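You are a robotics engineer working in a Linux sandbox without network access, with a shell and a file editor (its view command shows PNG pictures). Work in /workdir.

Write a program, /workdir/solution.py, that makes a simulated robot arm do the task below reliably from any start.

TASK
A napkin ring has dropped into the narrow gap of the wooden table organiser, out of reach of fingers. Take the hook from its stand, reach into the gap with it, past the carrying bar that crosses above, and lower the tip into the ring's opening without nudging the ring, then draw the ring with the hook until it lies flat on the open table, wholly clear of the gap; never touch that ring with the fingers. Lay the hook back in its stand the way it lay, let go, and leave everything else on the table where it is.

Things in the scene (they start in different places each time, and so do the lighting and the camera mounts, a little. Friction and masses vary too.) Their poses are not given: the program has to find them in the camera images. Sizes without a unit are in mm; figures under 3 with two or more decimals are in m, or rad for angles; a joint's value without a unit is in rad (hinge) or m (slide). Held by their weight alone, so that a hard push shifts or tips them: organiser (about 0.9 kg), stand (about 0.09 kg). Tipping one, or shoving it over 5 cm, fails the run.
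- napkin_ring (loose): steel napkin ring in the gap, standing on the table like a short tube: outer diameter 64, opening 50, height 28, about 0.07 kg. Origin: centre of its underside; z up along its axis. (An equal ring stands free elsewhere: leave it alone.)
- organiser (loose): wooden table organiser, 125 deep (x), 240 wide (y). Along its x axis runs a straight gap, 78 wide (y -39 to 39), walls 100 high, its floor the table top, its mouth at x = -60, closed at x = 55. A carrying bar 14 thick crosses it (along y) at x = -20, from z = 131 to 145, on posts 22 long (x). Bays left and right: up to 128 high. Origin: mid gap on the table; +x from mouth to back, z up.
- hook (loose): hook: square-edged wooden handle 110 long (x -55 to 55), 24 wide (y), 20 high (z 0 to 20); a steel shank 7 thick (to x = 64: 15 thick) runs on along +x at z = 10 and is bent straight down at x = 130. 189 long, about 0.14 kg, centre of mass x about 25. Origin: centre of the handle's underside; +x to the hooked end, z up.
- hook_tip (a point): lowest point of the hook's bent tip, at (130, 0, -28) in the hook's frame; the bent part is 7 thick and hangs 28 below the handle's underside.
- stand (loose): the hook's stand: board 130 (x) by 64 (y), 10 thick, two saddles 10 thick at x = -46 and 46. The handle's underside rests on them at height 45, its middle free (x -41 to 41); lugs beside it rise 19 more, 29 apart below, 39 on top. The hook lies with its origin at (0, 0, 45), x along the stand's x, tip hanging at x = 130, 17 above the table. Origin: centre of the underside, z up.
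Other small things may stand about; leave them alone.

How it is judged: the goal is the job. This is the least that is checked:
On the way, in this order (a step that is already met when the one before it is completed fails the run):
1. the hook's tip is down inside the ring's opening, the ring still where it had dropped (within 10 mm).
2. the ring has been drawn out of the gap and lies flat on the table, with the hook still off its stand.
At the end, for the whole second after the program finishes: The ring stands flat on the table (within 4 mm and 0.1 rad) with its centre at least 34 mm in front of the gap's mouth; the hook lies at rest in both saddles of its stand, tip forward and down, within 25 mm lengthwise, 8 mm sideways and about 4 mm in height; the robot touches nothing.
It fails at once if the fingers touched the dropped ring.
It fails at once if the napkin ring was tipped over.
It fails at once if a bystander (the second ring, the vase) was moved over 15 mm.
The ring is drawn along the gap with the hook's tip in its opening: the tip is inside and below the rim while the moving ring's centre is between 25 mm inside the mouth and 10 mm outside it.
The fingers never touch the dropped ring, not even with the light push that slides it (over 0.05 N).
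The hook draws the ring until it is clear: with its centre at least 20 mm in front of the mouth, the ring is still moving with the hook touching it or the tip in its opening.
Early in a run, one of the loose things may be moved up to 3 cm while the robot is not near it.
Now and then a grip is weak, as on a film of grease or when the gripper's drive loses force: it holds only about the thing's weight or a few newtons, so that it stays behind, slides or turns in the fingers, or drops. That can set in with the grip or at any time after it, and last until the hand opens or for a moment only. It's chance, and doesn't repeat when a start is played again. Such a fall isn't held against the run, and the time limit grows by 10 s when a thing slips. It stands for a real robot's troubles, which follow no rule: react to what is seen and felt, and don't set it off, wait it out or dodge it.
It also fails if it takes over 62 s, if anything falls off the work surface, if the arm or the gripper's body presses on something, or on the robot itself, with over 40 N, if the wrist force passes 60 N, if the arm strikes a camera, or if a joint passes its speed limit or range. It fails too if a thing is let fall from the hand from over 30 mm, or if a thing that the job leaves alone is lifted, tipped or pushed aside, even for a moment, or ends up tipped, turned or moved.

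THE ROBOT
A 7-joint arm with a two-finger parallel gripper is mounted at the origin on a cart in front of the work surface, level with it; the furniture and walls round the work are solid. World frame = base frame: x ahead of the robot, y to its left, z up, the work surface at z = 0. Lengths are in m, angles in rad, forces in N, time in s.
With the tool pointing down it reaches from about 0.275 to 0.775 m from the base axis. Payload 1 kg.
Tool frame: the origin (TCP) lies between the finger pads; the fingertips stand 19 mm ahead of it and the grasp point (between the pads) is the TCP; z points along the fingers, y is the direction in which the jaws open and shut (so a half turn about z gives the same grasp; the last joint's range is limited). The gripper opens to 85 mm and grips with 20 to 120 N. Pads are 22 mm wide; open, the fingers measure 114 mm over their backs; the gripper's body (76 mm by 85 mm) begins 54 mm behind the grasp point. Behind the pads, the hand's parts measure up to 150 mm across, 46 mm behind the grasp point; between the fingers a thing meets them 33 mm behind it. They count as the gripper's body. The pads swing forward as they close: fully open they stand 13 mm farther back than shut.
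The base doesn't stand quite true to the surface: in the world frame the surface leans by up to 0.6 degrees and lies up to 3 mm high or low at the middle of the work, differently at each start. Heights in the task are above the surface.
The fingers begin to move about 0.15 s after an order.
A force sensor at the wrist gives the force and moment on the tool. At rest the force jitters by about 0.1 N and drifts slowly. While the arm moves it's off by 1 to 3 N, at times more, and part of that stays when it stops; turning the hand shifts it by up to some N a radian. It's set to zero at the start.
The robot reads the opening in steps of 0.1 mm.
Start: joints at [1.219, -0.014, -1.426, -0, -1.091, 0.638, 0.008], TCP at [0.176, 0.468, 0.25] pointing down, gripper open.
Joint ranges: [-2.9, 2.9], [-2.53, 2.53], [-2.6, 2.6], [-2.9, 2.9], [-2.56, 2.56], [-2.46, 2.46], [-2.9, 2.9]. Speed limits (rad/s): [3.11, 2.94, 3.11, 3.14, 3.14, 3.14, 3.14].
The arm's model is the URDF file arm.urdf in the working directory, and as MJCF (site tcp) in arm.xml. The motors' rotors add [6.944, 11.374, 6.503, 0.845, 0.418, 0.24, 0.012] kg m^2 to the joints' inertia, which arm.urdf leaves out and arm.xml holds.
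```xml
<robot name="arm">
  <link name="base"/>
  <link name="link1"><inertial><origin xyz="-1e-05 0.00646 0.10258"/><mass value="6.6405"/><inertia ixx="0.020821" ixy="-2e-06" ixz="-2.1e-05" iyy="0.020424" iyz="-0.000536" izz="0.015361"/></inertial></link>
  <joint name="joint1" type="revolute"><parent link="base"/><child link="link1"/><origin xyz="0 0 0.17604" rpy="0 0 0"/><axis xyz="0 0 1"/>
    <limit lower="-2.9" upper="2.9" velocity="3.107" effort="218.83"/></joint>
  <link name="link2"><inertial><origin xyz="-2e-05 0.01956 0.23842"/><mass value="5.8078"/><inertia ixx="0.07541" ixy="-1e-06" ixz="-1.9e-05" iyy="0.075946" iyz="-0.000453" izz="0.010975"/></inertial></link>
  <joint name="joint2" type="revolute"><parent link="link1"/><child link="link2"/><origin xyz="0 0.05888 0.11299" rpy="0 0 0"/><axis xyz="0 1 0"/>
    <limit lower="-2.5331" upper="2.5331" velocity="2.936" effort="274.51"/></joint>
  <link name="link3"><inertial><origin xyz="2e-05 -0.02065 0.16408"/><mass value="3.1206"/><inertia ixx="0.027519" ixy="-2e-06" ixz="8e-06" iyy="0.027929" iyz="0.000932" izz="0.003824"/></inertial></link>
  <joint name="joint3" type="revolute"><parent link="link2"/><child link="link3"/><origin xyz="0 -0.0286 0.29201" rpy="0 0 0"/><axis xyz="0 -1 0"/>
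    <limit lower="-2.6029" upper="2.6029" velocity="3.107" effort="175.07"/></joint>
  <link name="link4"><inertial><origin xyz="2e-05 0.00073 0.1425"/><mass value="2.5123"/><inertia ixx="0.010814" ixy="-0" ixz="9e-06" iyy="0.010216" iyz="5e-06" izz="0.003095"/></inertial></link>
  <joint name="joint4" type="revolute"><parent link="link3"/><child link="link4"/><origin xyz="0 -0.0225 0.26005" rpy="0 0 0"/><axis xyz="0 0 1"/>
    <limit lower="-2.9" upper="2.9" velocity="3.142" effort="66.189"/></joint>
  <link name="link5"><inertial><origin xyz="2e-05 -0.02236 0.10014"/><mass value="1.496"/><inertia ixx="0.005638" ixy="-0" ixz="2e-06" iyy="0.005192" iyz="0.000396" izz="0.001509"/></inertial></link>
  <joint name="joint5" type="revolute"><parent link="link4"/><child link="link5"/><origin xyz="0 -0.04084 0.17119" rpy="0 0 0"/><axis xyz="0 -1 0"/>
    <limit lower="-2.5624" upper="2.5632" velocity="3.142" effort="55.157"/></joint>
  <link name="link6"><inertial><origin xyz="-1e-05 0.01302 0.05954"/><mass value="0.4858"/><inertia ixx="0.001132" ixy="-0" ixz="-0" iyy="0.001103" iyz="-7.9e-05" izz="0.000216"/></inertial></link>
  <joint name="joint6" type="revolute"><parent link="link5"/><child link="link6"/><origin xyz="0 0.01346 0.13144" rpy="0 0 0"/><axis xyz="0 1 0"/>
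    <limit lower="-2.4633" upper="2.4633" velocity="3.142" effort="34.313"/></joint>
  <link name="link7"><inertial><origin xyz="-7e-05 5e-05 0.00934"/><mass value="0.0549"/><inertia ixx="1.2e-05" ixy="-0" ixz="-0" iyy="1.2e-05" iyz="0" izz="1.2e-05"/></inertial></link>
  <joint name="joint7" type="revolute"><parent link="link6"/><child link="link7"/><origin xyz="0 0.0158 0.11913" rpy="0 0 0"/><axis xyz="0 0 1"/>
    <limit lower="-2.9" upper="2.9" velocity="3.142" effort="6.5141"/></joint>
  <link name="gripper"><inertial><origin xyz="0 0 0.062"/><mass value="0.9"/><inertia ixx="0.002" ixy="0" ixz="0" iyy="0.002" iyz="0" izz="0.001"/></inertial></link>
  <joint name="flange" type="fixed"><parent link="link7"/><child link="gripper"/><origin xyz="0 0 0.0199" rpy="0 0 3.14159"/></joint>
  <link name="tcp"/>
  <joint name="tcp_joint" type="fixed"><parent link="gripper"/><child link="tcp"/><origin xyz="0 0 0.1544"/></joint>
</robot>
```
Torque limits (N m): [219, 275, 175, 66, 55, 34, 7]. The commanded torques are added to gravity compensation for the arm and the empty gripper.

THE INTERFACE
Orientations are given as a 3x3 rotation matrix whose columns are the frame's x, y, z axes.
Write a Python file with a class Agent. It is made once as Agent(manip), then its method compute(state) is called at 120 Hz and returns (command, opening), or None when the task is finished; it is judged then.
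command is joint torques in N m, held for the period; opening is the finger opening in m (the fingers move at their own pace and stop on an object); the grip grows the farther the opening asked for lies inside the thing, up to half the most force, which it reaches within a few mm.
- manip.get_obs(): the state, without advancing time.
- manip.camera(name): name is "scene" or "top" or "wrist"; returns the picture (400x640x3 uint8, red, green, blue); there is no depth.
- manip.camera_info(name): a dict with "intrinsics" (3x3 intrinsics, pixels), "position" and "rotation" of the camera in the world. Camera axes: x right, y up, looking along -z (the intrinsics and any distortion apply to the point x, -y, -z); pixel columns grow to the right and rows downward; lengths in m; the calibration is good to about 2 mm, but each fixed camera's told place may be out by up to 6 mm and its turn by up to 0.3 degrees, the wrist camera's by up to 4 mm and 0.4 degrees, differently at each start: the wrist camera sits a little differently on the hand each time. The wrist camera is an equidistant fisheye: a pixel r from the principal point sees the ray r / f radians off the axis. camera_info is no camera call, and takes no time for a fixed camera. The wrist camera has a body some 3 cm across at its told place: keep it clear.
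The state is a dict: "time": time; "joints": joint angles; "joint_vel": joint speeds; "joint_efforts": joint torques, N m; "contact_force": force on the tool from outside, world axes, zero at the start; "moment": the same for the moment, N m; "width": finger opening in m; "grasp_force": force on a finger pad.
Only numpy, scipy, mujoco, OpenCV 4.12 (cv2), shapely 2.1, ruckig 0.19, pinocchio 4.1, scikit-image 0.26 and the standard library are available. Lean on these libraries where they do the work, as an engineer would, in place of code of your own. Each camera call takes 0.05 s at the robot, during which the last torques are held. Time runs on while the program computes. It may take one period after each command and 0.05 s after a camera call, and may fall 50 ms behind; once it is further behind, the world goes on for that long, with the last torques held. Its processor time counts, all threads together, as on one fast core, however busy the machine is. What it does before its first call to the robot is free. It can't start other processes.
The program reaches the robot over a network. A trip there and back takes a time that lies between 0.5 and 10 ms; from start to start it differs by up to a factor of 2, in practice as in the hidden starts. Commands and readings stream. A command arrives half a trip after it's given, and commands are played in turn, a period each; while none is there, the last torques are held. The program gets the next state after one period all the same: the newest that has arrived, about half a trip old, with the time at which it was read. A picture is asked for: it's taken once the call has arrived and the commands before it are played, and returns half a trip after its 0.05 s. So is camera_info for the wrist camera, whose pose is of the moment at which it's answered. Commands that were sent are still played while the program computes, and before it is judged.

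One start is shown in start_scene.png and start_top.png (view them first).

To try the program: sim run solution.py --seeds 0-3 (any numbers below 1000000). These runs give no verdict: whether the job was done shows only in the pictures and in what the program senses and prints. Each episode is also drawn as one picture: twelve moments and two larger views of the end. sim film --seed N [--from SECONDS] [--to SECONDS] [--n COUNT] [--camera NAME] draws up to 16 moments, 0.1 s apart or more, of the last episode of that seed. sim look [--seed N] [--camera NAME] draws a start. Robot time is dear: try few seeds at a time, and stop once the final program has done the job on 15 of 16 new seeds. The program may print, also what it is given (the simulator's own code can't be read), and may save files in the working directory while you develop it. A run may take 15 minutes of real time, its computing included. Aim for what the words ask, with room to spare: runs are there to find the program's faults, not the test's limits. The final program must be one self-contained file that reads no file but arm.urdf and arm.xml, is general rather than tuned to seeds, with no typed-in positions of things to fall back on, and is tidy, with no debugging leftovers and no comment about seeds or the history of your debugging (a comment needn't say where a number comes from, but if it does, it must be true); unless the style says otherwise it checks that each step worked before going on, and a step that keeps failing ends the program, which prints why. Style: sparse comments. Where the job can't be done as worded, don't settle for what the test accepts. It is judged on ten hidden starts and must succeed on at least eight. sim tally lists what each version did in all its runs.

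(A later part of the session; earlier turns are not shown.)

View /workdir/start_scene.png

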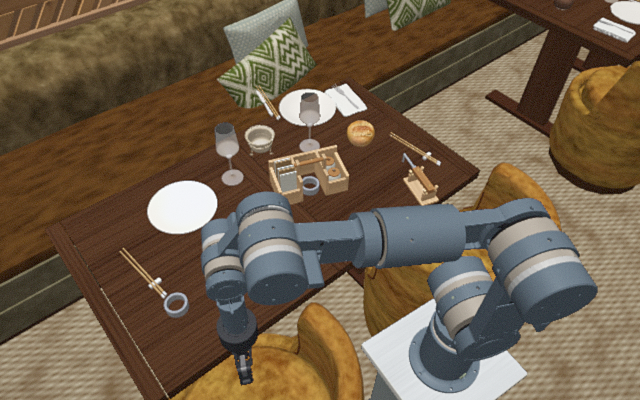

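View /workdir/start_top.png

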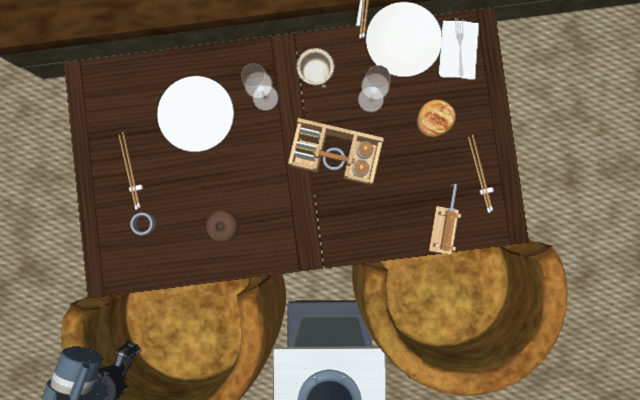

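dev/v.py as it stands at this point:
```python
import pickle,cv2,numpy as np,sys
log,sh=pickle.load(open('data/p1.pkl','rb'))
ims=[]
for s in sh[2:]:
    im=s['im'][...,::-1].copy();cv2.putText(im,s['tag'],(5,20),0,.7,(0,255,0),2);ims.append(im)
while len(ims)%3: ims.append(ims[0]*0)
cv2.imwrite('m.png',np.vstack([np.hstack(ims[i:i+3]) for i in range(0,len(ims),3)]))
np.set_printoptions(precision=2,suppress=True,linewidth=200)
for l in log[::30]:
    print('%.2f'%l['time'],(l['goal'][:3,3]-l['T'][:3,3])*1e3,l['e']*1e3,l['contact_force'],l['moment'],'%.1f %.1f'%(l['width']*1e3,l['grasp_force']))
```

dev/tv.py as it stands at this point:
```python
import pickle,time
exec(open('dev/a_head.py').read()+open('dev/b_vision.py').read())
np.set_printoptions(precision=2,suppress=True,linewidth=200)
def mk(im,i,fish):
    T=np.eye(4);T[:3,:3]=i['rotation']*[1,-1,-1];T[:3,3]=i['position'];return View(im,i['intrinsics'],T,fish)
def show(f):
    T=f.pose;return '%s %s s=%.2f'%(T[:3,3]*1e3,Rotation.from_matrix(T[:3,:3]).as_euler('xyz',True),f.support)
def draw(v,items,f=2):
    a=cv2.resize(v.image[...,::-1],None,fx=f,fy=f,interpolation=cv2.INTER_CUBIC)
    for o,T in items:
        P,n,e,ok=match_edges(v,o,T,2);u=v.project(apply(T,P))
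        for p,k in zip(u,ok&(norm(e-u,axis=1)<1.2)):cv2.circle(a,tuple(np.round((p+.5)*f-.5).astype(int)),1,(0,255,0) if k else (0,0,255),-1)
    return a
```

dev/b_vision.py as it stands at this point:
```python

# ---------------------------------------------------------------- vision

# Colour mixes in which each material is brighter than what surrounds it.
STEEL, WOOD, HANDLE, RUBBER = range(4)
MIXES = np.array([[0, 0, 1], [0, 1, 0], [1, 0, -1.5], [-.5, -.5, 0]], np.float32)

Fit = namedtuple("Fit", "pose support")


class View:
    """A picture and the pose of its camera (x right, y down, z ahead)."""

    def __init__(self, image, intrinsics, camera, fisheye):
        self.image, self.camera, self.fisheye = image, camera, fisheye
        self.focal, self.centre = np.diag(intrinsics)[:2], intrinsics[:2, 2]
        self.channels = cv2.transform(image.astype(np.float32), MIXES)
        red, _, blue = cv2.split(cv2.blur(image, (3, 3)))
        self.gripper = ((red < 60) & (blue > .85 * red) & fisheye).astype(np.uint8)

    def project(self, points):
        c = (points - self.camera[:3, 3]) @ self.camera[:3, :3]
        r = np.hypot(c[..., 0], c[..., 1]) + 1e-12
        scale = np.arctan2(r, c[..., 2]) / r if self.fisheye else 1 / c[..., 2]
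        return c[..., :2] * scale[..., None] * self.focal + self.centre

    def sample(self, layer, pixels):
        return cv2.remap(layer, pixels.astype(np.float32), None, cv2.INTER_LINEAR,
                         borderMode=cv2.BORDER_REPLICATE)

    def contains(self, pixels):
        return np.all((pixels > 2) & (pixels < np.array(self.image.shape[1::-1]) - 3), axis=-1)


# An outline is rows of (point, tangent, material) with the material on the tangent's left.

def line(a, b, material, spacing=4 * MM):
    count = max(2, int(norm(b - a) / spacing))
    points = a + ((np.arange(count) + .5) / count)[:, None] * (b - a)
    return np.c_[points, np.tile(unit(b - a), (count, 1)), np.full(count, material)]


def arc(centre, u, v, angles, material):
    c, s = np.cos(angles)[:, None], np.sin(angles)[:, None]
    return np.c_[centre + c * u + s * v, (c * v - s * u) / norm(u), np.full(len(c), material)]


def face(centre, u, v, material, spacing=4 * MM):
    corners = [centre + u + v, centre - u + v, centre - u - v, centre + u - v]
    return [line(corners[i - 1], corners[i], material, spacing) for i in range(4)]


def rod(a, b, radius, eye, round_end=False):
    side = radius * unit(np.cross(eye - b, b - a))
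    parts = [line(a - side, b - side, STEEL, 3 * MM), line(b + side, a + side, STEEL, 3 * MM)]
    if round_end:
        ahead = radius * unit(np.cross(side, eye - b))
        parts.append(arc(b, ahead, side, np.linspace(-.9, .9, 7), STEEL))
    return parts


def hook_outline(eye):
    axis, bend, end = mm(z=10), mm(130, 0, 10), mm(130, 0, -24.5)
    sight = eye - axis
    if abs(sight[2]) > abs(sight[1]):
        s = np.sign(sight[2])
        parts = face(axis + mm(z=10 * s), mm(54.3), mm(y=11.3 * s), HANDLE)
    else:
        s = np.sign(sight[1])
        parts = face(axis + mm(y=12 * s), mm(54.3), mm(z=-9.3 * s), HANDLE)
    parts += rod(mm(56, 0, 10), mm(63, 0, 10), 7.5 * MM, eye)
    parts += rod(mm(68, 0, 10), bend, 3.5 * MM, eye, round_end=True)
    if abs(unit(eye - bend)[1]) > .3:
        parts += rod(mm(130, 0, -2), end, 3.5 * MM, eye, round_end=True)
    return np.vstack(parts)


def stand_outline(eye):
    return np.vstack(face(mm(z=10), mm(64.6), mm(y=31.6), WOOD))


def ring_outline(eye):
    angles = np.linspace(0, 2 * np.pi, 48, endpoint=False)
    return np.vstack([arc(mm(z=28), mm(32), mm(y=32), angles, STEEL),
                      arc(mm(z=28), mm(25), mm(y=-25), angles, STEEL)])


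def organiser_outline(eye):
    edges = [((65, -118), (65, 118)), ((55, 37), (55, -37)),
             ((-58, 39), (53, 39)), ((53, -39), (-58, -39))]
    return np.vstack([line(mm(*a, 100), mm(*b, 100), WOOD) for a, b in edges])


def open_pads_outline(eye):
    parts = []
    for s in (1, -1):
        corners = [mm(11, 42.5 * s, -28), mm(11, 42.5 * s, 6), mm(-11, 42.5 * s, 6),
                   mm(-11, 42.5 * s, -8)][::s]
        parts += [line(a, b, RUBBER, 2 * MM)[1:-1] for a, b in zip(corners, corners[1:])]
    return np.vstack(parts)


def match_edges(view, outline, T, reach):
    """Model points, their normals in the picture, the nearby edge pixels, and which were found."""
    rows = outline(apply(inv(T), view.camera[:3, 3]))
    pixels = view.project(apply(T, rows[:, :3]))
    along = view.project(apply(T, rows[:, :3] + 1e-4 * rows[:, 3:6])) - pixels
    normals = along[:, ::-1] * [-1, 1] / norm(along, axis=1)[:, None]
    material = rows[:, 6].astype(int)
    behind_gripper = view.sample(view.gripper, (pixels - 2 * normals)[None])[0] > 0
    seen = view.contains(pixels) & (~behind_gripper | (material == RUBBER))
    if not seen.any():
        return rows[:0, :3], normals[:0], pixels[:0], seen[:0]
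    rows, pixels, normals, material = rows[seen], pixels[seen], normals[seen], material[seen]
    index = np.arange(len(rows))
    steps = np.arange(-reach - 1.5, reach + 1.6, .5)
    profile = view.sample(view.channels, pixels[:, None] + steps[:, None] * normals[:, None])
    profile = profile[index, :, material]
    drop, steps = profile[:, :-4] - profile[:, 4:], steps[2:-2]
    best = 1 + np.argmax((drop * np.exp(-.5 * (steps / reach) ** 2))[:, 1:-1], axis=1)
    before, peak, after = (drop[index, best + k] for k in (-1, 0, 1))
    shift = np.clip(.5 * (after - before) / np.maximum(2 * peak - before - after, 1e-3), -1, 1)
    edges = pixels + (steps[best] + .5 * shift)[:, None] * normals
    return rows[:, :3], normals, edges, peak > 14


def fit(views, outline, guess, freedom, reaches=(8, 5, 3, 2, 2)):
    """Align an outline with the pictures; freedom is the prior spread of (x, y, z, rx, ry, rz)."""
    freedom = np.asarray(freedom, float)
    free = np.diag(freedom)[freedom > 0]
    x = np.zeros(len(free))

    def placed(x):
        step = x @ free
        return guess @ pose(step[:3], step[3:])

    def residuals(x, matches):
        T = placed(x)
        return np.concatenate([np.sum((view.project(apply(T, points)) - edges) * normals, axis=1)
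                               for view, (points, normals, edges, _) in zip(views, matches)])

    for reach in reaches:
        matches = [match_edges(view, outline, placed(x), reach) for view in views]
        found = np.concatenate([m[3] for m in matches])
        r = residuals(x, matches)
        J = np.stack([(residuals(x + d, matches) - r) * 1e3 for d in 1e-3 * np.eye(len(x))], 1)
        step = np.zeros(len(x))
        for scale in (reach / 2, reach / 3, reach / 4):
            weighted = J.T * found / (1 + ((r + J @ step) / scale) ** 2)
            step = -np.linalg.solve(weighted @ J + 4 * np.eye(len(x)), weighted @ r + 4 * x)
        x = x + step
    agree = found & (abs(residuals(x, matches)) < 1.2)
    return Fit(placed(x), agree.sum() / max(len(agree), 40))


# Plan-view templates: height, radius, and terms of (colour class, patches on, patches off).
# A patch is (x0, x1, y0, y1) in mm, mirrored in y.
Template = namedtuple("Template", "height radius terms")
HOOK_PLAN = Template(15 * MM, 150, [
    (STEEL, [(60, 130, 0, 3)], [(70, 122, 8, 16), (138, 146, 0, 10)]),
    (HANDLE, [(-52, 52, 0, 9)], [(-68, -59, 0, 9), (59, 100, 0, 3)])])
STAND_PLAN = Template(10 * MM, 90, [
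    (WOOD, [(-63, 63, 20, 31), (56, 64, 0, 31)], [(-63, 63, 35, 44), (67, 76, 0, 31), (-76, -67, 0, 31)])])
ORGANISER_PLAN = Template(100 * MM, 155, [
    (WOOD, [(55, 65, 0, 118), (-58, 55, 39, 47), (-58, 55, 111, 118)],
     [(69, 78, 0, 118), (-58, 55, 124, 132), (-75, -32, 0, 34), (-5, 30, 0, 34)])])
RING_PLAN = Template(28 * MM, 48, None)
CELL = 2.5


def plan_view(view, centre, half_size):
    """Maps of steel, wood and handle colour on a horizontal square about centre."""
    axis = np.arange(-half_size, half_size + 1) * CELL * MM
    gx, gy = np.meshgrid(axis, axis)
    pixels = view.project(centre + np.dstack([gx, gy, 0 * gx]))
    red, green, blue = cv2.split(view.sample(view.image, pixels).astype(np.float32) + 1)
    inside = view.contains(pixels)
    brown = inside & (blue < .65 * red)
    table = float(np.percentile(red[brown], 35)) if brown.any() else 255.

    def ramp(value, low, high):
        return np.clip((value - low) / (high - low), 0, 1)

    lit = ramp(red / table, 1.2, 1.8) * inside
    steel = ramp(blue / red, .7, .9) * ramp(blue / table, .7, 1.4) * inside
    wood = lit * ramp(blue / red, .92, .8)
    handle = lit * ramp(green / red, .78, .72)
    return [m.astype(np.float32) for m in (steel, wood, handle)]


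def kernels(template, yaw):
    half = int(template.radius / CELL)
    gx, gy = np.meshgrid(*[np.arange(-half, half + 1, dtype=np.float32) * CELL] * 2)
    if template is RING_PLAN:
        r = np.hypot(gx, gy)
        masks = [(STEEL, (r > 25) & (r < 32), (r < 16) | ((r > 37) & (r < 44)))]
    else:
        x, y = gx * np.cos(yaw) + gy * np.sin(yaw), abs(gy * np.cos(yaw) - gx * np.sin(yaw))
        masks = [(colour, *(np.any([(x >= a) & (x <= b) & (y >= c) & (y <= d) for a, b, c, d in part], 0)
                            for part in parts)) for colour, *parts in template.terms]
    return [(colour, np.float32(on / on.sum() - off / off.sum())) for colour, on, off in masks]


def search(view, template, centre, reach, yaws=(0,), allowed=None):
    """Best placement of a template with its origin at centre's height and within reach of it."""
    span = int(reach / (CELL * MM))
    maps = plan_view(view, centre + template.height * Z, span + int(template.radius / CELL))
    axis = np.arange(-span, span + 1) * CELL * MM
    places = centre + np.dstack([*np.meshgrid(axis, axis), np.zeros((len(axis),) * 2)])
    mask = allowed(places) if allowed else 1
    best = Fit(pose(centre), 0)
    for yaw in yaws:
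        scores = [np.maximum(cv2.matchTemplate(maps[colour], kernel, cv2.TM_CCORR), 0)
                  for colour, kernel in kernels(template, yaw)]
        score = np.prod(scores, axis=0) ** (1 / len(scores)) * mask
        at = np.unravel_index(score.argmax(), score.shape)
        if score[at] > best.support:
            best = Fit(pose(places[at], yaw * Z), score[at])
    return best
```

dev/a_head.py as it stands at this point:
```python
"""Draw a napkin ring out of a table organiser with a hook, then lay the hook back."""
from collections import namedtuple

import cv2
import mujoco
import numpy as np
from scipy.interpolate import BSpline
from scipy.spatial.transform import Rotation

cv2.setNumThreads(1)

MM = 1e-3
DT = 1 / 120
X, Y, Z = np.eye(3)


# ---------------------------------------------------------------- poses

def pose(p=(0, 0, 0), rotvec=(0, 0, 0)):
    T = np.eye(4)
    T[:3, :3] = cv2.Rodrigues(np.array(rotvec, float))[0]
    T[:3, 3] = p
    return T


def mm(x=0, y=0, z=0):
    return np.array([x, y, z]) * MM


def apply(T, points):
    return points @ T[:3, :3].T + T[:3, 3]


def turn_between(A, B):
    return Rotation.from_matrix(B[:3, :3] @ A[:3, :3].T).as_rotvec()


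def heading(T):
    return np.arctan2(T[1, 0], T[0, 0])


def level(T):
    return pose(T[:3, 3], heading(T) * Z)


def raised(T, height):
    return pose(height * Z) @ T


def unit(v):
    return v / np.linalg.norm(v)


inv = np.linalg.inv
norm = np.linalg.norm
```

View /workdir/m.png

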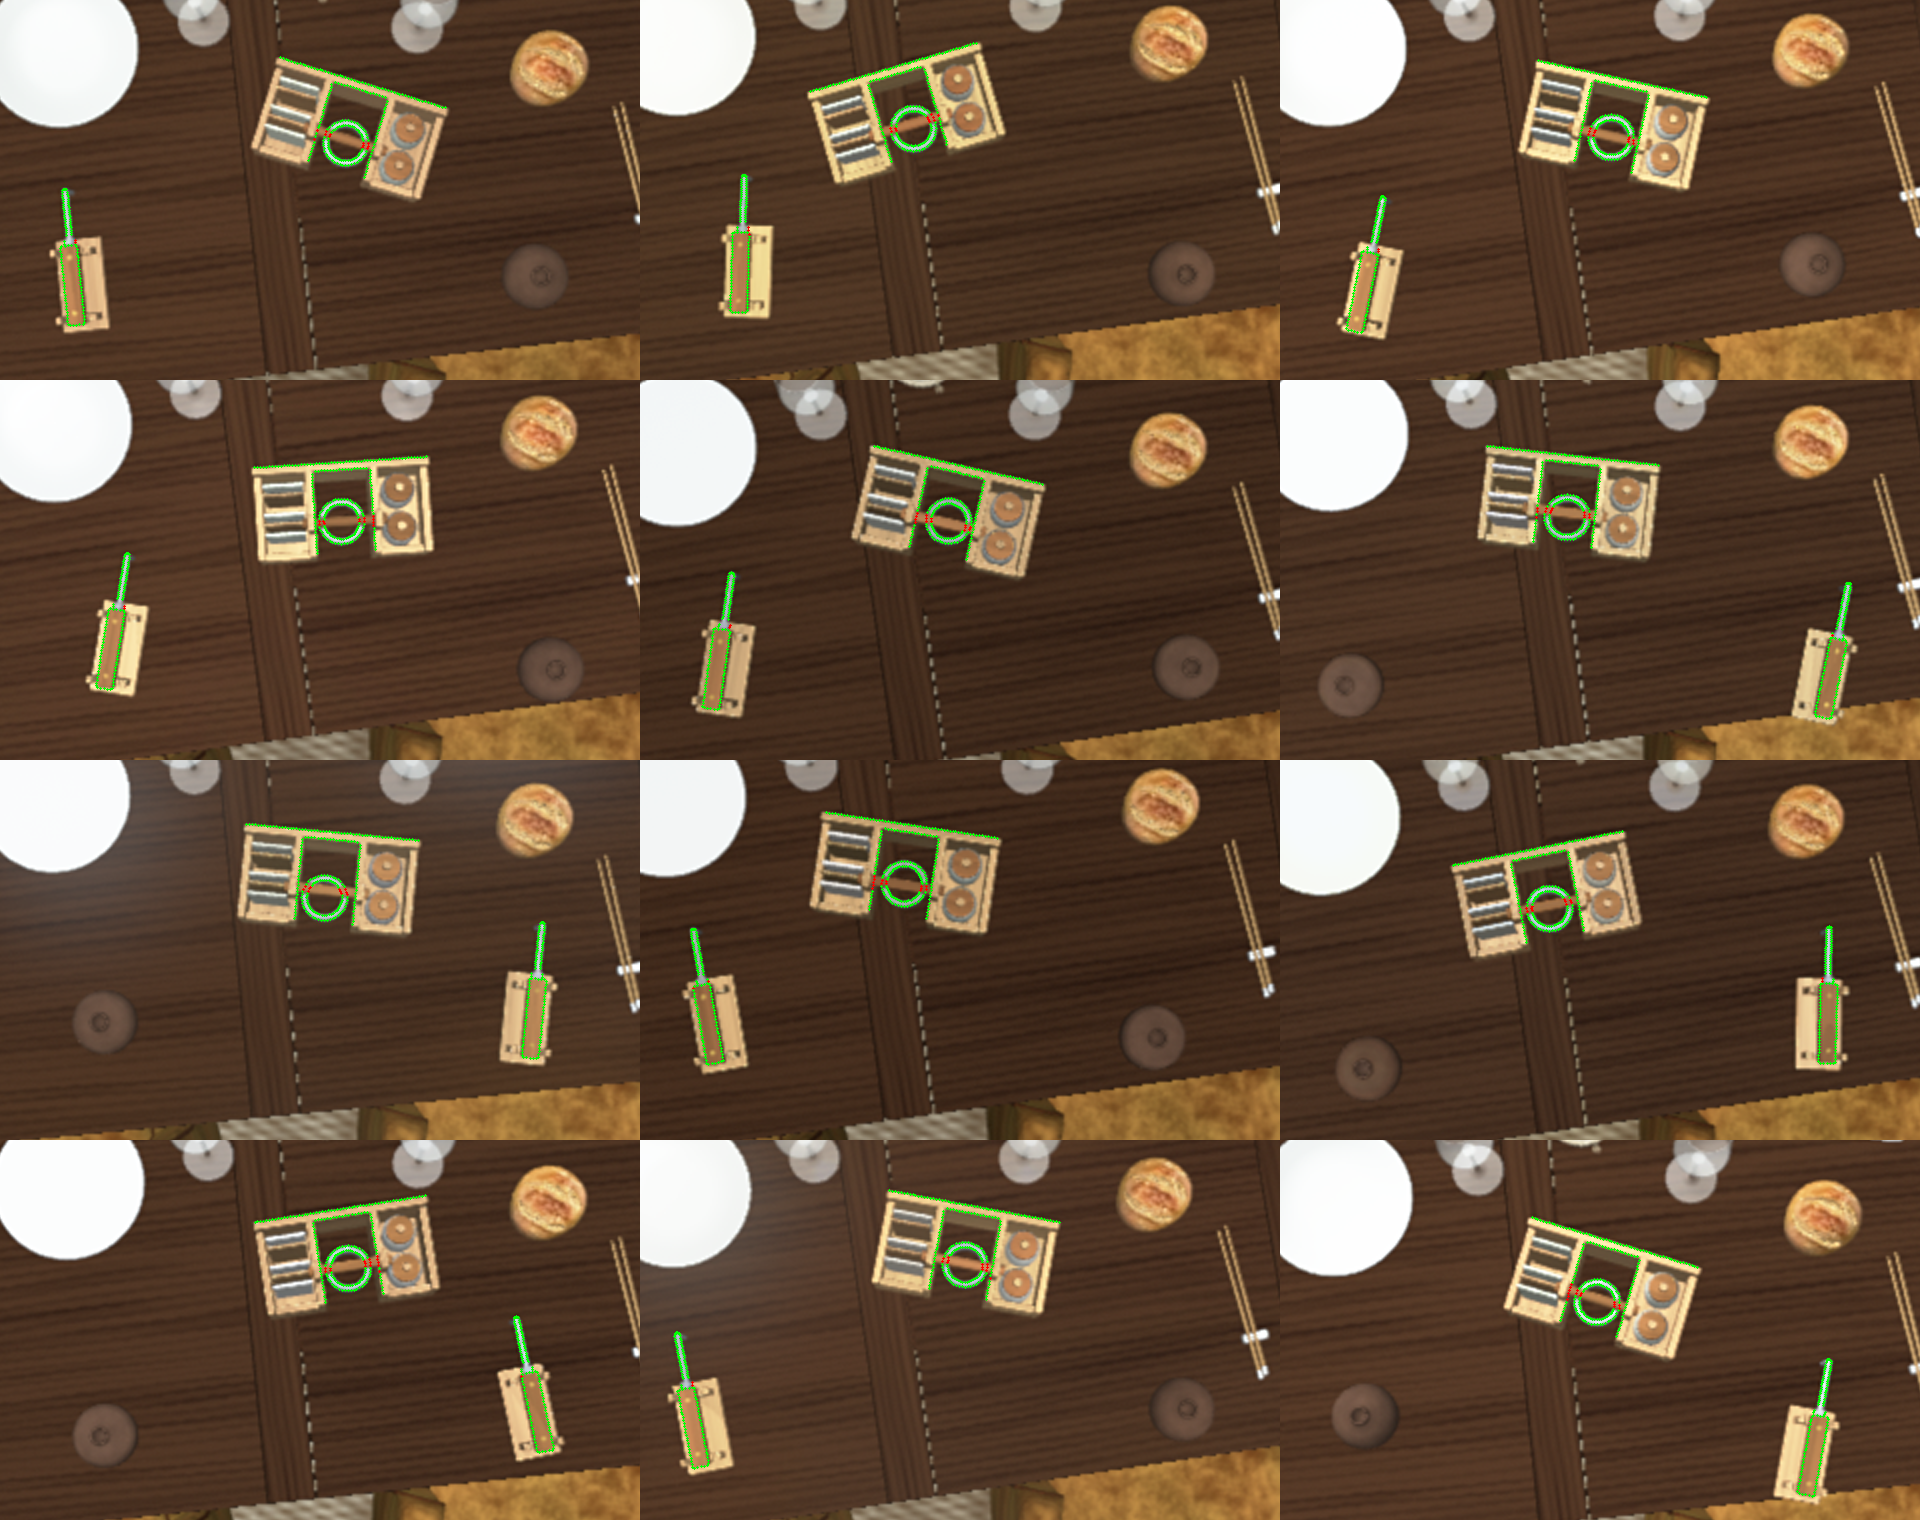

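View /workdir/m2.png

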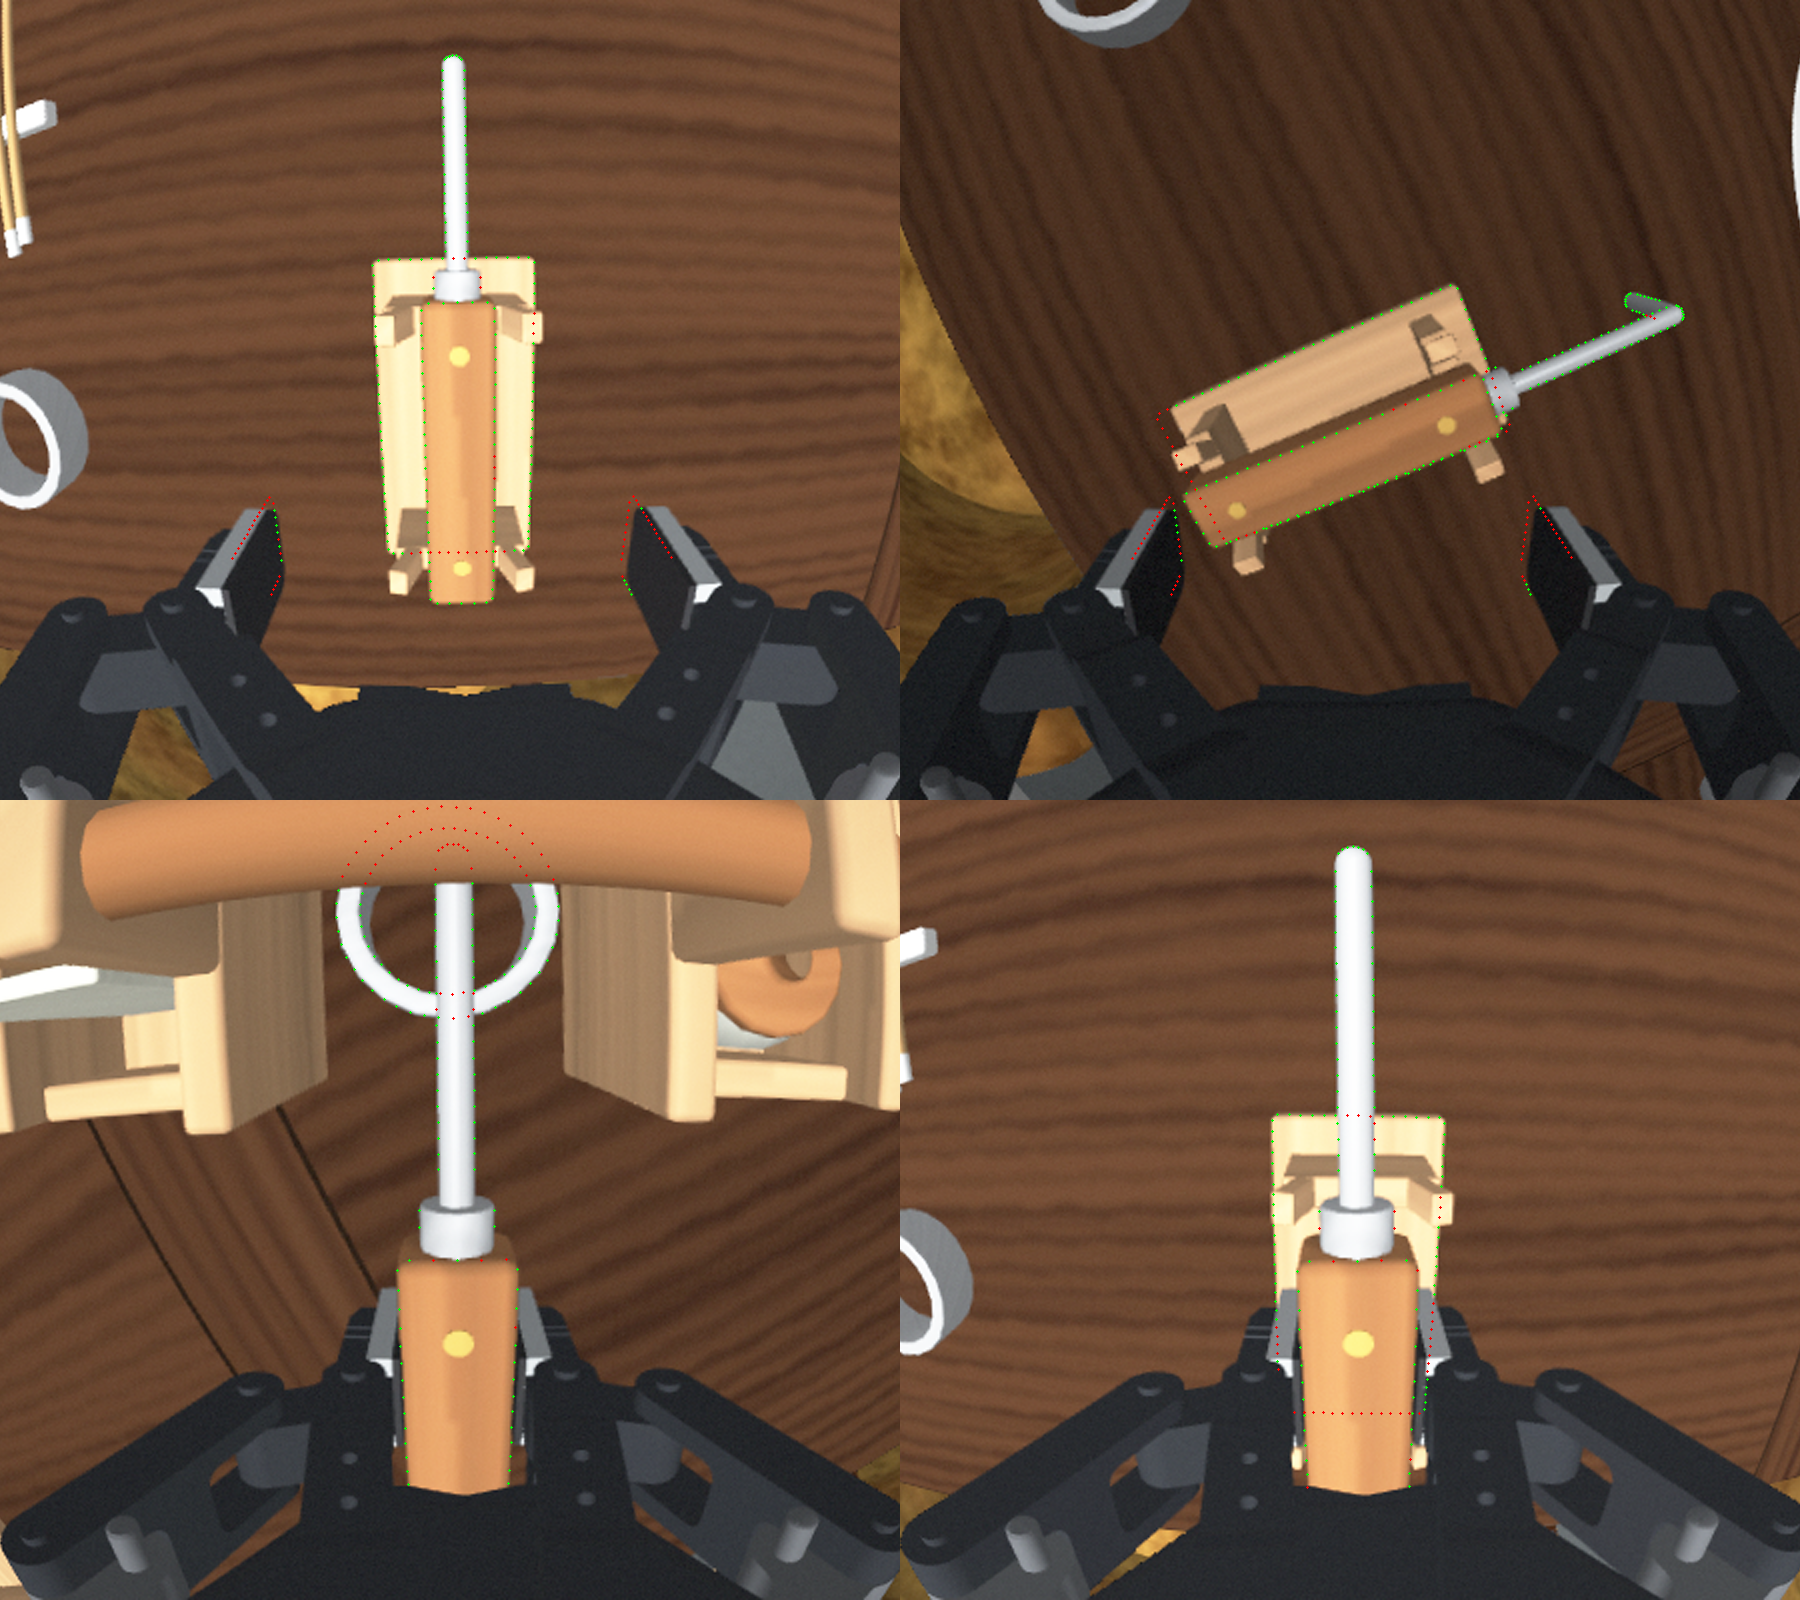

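```bash
cd /workdir; cat > dev/t2.py <<'E'
exec(open('dev/tv.py').read())
log,sh=pickle.load(open('data/p1.pkl','rb'));S={s['tag']:s for s in sh}
src=open('dev/b_vision.py').read()
V={k:mk(s['im'],s['info'],s['c']=='wrist') for k,s in S.items()}
def pads(yf):
    def o(eye):
        parts=[]
        for s in (1,-1):
            for a,b in [((11,yf*s,-26),(11,yf*s,0)),((8,42.5*s,6),(-8,42.5*s,6)),((-11,42.5*s,2),(-11,42.5*s,-10))]:
                parts.append(line(*(mm(*a),mm(*b))[::s],RUBBER,2*MM))
        return np.vstack(parts)
    return o
for yf in (42.5,43,43.5,44,44.5):
  for k in ('w0','hover2'):
    o=pads(yf);f=fit([V[k]],o,S[k]['T'],[.003]*3+[0]*3);P,n,e,ok=match_edges(V[k],o,f.pose,3);r=((e-V[k].project(apply(f.pose,P)))*n).sum(1)
    print(yf,k,show(Fit(inv(S[k]['T'])@f.pose,f.support)),r[::3])
H=pose(mm(496,344.6,50.3),[0,0,.116])
for hx,hy in ((54.3,11.3),(54.3,11.7),(54.3,12),(54.8,11.7),(54.8,12),(53.8,11.7)):
    exec(src.replace('mm(54.3), mm(y=11.3',f'mm({hx}), mm(y={hy}'))
    print(hx,hy)
    for k in ('hover','hover2','hover2r','pre','grip'):
        f=fit([V[k]],hook_outline,H,[.01,.01,.01,.1,.2,.1]);print('  ',k,show(f))
    f=fit([V['hover'],V['hover2']],hook_outline,H,[.01,.01,.01,.1,.2,.1]);print('   both',show(f))
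E
OMP_NUM_THREADS=1 python dev/t2.py
```

```text
42.5 w0 [ 0.25  1.21 -1.5 ] [ 0.  0. -0.] s=0.72 [ 0.41  0.37  0.3  -0.05 -1.54 -0.08 -0.05  1.77  1.96 -3.07  0.02 -0.07 -0.13  0.05  0.33 -0.11  1.93  1.96]
42.5 hover2 [ 0.24  1.18 -1.48] [0. 0. 0.] s=0.72 [ 0.43  0.48  0.43 -0.01 -1.32  0.03 -0.03  1.48  1.59 -2.13  0.02 -0.08 -0.12  0.01 -0.38 -0.06  2.03  2.  ]
43 w0 [-0.49  1.23 -1.53] [ 0.  0. -0.] s=0.89 [ 0.38  0.13  0.03  0.13 -0.29 -0.14 -0.34  1.17  0.99 -0.16  0.04  0.03 -0.12 -0.27  0.1  -0.36  1.63  1.48]
43 hover2 [-0.51  1.2  -1.46] [0. 0. 0.] s=0.89 [ 0.47  0.27  0.09  0.18 -0.22 -0.05  0.27  1.01  1.08 -0.43  0.01  0.01 -0.15 -0.34 -0.25 -0.32  1.65  1.34]
43.5 w0 [-1.19  1.25 -1.42] [ 0.  0. -0.] s=1.00 [ 0.43  0.28  0.24  0.13 -0.15 -0.38 -0.2   0.23  0.83 -0.1   0.2  -0.05 -0.03 -0.31 -0.08 -0.5   0.56  0.56]
43.5 hover2 [-1.18  1.25 -1.38] [0. 0. 0.] s=1.00 [ 0.4   0.3   0.19  0.11 -0.13 -0.03  0.12  0.67  0.24 -0.08  0.18 -0.12 -0.03 -0.26 -0.2  -0.46  0.71  0.47]
44 w0 [-1.8   1.28 -1.43] [ 0.  0. -0.] s=1.00 [ 0.49  0.29  0.11 -0.   -0.   -0.05 -0.21  0.28 -0.17 -0.11 -0.   -0.16 -0.12 -0.26 -0.21 -0.57  0.05 -0.07]
44 hover2 [-1.8   1.27 -1.34] [0. 0. 0.] s=1.00 [ 0.45  0.27  0.12  0.04 -0.02  0.23 -0.04  0.34 -0.11 -0.12  0.01 -0.18 -0.25 -0.22 -0.4  -0.59  0.11 -0.05]
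44.5 w0 [-2.4   1.31 -1.37] [ 0.  0. -0.] s=1.00 [ 0.32  0.03 -0.05 -0.19 -0.07  0.53 -0.13 -0.71 -0.58 -0.22 -0.42 -0.32 -0.33 -0.36 -0.47 -0.89 -0.49 -0.52]
44.5 hover2 [-2.39  1.28 -1.33] [0. 0. 0.] s=1.00 [ 0.3   0.05 -0.01 -0.13 -0.02  0.4  -0.   -0.41 -0.62 -0.18 -0.46 -0.36 -0.41 -0.44 -0.52 -0.82 -0.32 -0.49]
54.3 11.3
   hover [495.69 345.03  53.59] [-0.29  1.61  6.62] s=0.98
   hover2 [496.21 344.6   50.88] [-0.16  0.77  6.65] s=0.96
   hover2r [498.04 343.87  50.29] [0.31 0.2  6.35] s=0.96
   pre [496.5  344.07  55.77] [-0.44  3.62  6.59] s=0.95
   grip [496.29 346.22  54.36] [0.08 2.83 6.79] s=0.94
   both [496.17 344.61  50.74] [-0.72  0.66  6.66] s=0.90
54.3 11.7
   hover [496.16 345.11  49.27] [0.17 0.14 6.64] s=1.00
   hover2 [496.17 344.67  50.61] [0.3  0.53 6.65] s=0.97
   hover2r [498.04 343.91  49.94] [1.   0.11 6.3 ] s=0.93
   pre [496.41 343.99  51.44] [-0.26  1.32  6.64] s=0.95
   grip [496.23 346.28  49.93] [0.49 0.4  6.8 ] s=0.94
   both [496.1  344.71  50.42] [-0.09  0.47  6.65] s=0.97
54.3 12
   hover [496.22 345.09  48.09] [ 0.25 -0.51  6.66] s=0.99
   hover2 [496.19 344.77  50.02] [0.74 0.48 6.64] s=0.97
   hover2r [498.   343.95  49.66] [1.46 0.01 6.26] s=0.88
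   pre [496.66 344.03  48.22] [ 0.19 -0.01  6.66] s=0.94
   grip [496.55 346.15  47.05] [-0.03 -0.7   6.84] s=0.93
   both [496.11 344.93  49.63] [0.67 0.27 6.61] s=0.98
54.8 11.7
   hover [496.01 345.06  48.21] [ 0.19 -0.85  6.66] s=1.00
   hover2 [495.99 344.58  49.94] [ 0.13 -0.21  6.68] s=0.97
   hover2r [497.93 343.44  48.83] [ 0.83 -0.45  6.54] s=0.94
   pre [496.19 343.99  51.13] [-0.15  0.77  6.66] s=0.95
   grip [496.05 346.28  49.8 ] [ 0.52 -0.02  6.8 ] s=0.94
   both [495.93 344.63  49.81] [-0.26 -0.28  6.68] s=0.96
54.8 12
   hover [496.07 345.09  47.19] [ 0.3  -1.43  6.66] s=0.99
   hover2 [496.   344.76  49.49] [ 0.79 -0.26  6.64] s=0.97
   hover2r [497.88 343.47  48.55] [ 1.39 -0.54  6.5 ] s=0.88
   pre [496.47 344.04  47.86] [ 0.24 -0.6   6.66] s=0.92
   grip [496.38 346.1   46.97] [-0.12 -1.15  6.85] s=0.92
   both [495.93 344.83  49.06] [ 0.53 -0.51  6.64] s=0.96
53.8 11.7
   hover [496.29 345.16  50.36] [0.18 1.03 6.61] s=1.00
   hover2 [496.36 344.68  51.09] [0.25 1.28 6.64] s=0.98
   hover2r [498.16 344.43  51.04] [1.13 0.66 6.05] s=0.91
   pre [496.61 343.99  51.71] [-0.26  1.81  6.64] s=0.94
   grip [496.44 346.26  50.17] [0.29 0.93 6.8 ] s=0.96
   both [496.33 344.79  51.04] [0.06 1.3  6.63] s=0.97
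```

```bash
cd /workdir; python - <<'E'
s=open('dev/a_head.py').read().replace("from scipy.interpolate import BSpline\n","");open('dev/a_head.py','w').write(s)
s=open('dev/b_vision.py').read()
s=s.replace('''mm(54.3), mm(y=11.3 * s), HANDLE)
''','''mm(54.6), mm(y=11.7 * s), HANDLE)
        if s > 0:
            parts += [arc(mm(x, 0, 20), mm(3.2), mm(y=3.2), np.arange(12) * np.pi / 6, WOOD)
                      for x in (-38, 38)]
''').replace("mm(54.3), mm(z=-9.3","mm(54.6), mm(z=-9.7")
a=s.index("def open_pads_outline");b=s.index("def match_edges")
s=s[:a]+'''def open_pads_outline(eye):
    edges = [((11, 44, -26), (11, 44, 0)), ((8, 42.5, 6), (-8, 42.5, 6)),
             ((-11, 42.5, 2), (-11, 42.5, -10))]
    return np.vstack([line(*[mm(x, s * y, z) for x, y, z in edge[::s]], RUBBER, 2 * MM)
                      for edge in edges for s in (1, -1)])


'''+s[b:]
open('dev/b_vision.py','w').write(s)
E
cat > dev/t3.py <<'E'
exec(open('dev/tv.py').read())
log,sh=pickle.load(open('data/p1.pkl','rb'));S={s['tag']:s for s in sh}
V={k:mk(s['im'],s['info'],s['c']=='wrist') for k,s in S.items()}
H=pose(mm(496,344.6,50.3),[0,0,.116])
for k in ('hover','hover2','hover2r','pre','grip'):
    f=fit([V[k]],hook_outline,H,[.01,.01,.01,.1,.2,.1]);print('  ',k,show(f))
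    for x in (-38,38):
        o=lambda e:arc(mm(x,0,20),mm(3.2),mm(y=3.2),np.arange(12)*np.pi/6,WOOD)
        g=fit([V[k]],o,f.pose,[.005,.005,0,0,0,0],(3,2,2));P,n,e,ok=match_edges(V[k],o,g.pose,2);print('     ',x,show(Fit(inv(f.pose)@g.pose,0)),((e-V[k].project(apply(g.pose,P)))*n).sum(1).mean())
G=inv(S['grip']['T'])@f.pose
for k in ('lift','in','up'):
  for dx,dz,p in [(0,0,0),(3,0,0),(6,0,0),(-6,0,0),(12,0,0),(0,6,0),(0,12,0),(0,0,5),(0,0,-5),(0,0,10),(0,0,-10),(0,0,20),(0,0,-20)]:
    g=S[k]['T']@pose(mm(dx,0,dz),[0,np.radians(p),0])@G
    f=fit([V[k]],hook_outline,g,[.01,.001,.01,0,.2,.005],(14,10,6,4,2,2));print(k,dx,dz,p,show(Fit(inv(f.pose)@S[k]['T'],f.support)))
E
OMP_NUM_THREADS=1 python dev/t3.py
```

```text
   hover [495.66 345.1   51.24] [0.39 0.14 6.64] s=0.98
      -38 [-0.08 -0.09  0.  ] [-0.  0. -0.] s=0.00 -0.0895128329284491
      38 [-0.05 -0.11  0.  ] [-0.  0. -0.] s=0.00 -0.09213803118715014
   hover2 [495.75 344.66  51.14] [ 0.5  -0.    6.66] s=0.96
      -38 [-0.3  -0.19  0.  ] [ 0.  0. -0.] s=0.00 -0.19950339337810183
      38 [-0.12 -0.08 -0.  ] [ 0.  0. -0.] s=0.00 -0.15415625832974736
   hover2r [497.96 343.59  49.4 ] [ 0.92 -0.2   6.47] s=0.90
      -38 [-1.01 -1.14  0.  ] [0. 0. 0.] s=0.00 -0.26935854639547085
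      38 [-0.04 -0.53  0.  ] [0. 0. 0.] s=0.00 -0.3189784595742751
   pre [495.79 344.    51.21] [0.23 0.07 6.68] s=0.92
      -38 [0. 0. 0.] [-0.  0.  0.] s=0.00 nan
      38 [-0.17 -0.12  0.  ] [-0.  0.  0.] s=0.00 -0.4121462457502873
   grip [495.59 346.17  49.77] [ 0.34 -0.99  6.82] s=0.93
      -38 [ 0. -0.  0.] [ 0.  0. -0.] s=0.00 nan
      38 [-0.18 -0.09  0.  ] [ 0.  0. -0.] s=0.00 -0.2927123364061131
lift 0 0 0 [27.6   1.17  4.92] [179.66   1.23  -0.6 ] s=0.88
lift 3 0 0 [27.66  1.17  5.09] [179.65   1.52  -0.6 ] s=0.89
lift 6 0 0 [27.65  1.17  5.09] [179.65   1.52  -0.6 ] s=0.89
lift -6 0 0 [27.64  1.17  5.01] [179.66   1.39  -0.6 ] s=0.88
lift 12 0 0 [12.8   1.17  5.41] [179.67  -0.17  -0.57] s=0.68
lift 0 6 0 [27.71  1.17  5.29] [179.65   1.75  -0.61] s=0.88
lift 0 12 0 [27.79  1.17  5.67] [179.65   2.27  -0.61] s=0.88
lift 0 0 5 [27.7   1.19  5.25] [179.71   1.73  -0.62] s=0.88
lift 0 0 -5 [27.58  1.15  4.74] [179.61   1.05  -0.58] s=0.89
lift 0 0 10 [27.79  1.2   5.61] [179.75   2.26  -0.62] s=0.88
lift 0 0 -10 [27.37  1.13  4.1 ] [179.57   0.08  -0.57] s=0.89
lift 0 0 20 [27.88  1.24  6.08] [179.86   2.84  -0.65] s=0.89
lift 0 0 -20 [27.16  1.09  2.97] [179.48  -1.24  -0.52] s=0.85
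in 0 0 0 [31.09  1.27  6.97] [179.72  -5.19  -0.55] s=0.85
in 3 0 0 [31.07  1.27  6.95] [179.72  -5.2   -0.55] s=0.85
in 6 0 0 [31.06  1.27  6.95] [179.72  -5.18  -0.55] s=0.85
in -6 0 0 [31.11  1.26  7.02] [179.72  -5.12  -0.55] s=0.85
in 12 0 0 [13.9   1.18  5.63] [179.67   0.21  -0.57] s=0.59
in 0 6 0 [31.15  1.27  7.46] [179.72  -4.65  -0.55] s=0.85
in 0 12 0 [31.3   1.31  8.28] [179.71  -3.74  -0.57] s=0.82
in 0 0 5 [28.44  1.22  6.12] [179.71   1.37  -0.6 ] s=0.83
in 0 0 -5 [30.98  1.24  6.58] [179.68  -5.74  -0.52] s=0.87
in 0 0 10 [28.33  1.24  6.21] [179.76   1.82  -0.62] s=0.82
in 0 0 -10 [30.83  1.22  5.95] [179.63  -6.52  -0.49] s=0.88
in 0 0 20 [28.08  1.28  6.5 ] [179.86   3.04  -0.66] s=0.83
in 0 0 -20 [30.47  1.18  4.4 ] [179.55  -8.32  -0.43] s=0.83
up 0 0 0 [26.46  1.18  4.13] [179.65   2.3   -0.62] s=0.88
up 3 0 0 [26.44  1.18  4.16] [179.65   2.32  -0.62] s=0.87
up 6 0 0 [26.41  1.18  4.12] [179.65   2.2   -0.62] s=0.86
up -6 0 0 [28.21  1.2   5.14] [179.67   0.1   -0.6 ] s=0.88
up 12 0 0 [13.91  1.17  5.14] [179.67  -0.13  -0.58] s=0.62
up 0 6 0 [26.55  1.18  4.53] [179.64   2.83  -0.63] s=0.89
up 0 12 0 [26.71  1.2   4.86] [179.63   3.5   -0.64] s=0.88
up 0 0 5 [26.58  1.2   4.51] [179.69   2.97  -0.64] s=0.89
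up 0 0 -5 [26.37  1.16  4.04] [179.6    1.96  -0.61] s=0.85
up 0 0 10 [26.75  1.22  5.07] [179.74   3.89  -0.66] s=0.88
up 0 0 -10 [26.3   1.13  3.6 ] [179.55   1.42  -0.58] s=0.85
up 0 0 20 [26.86  1.27  5.58] [179.84   4.59  -0.69] s=0.89
up 0 0 -20 [28.03  1.09  3.87] [179.49  -1.83  -0.49] s=0.85
/workdir/dev/t3.py:9: RuntimeWarning: Mean of empty slice.
  g=fit([V[k]],o,f.pose,[.005,.005,0,0,0,0],(3,2,2));P,n,e,ok=match_edges(V[k],o,g.pose,2);print('     ',x,show(Fit(inv(f.pose)@g.pose,0)),((e-V[k].project(apply(g.pose,P)))*n).sum(1).mean())
numpy/_core/_methods.py:144: RuntimeWarning: invalid value encountered in scalar divide
  ret = ret.dtype.type(ret / rcount)
```

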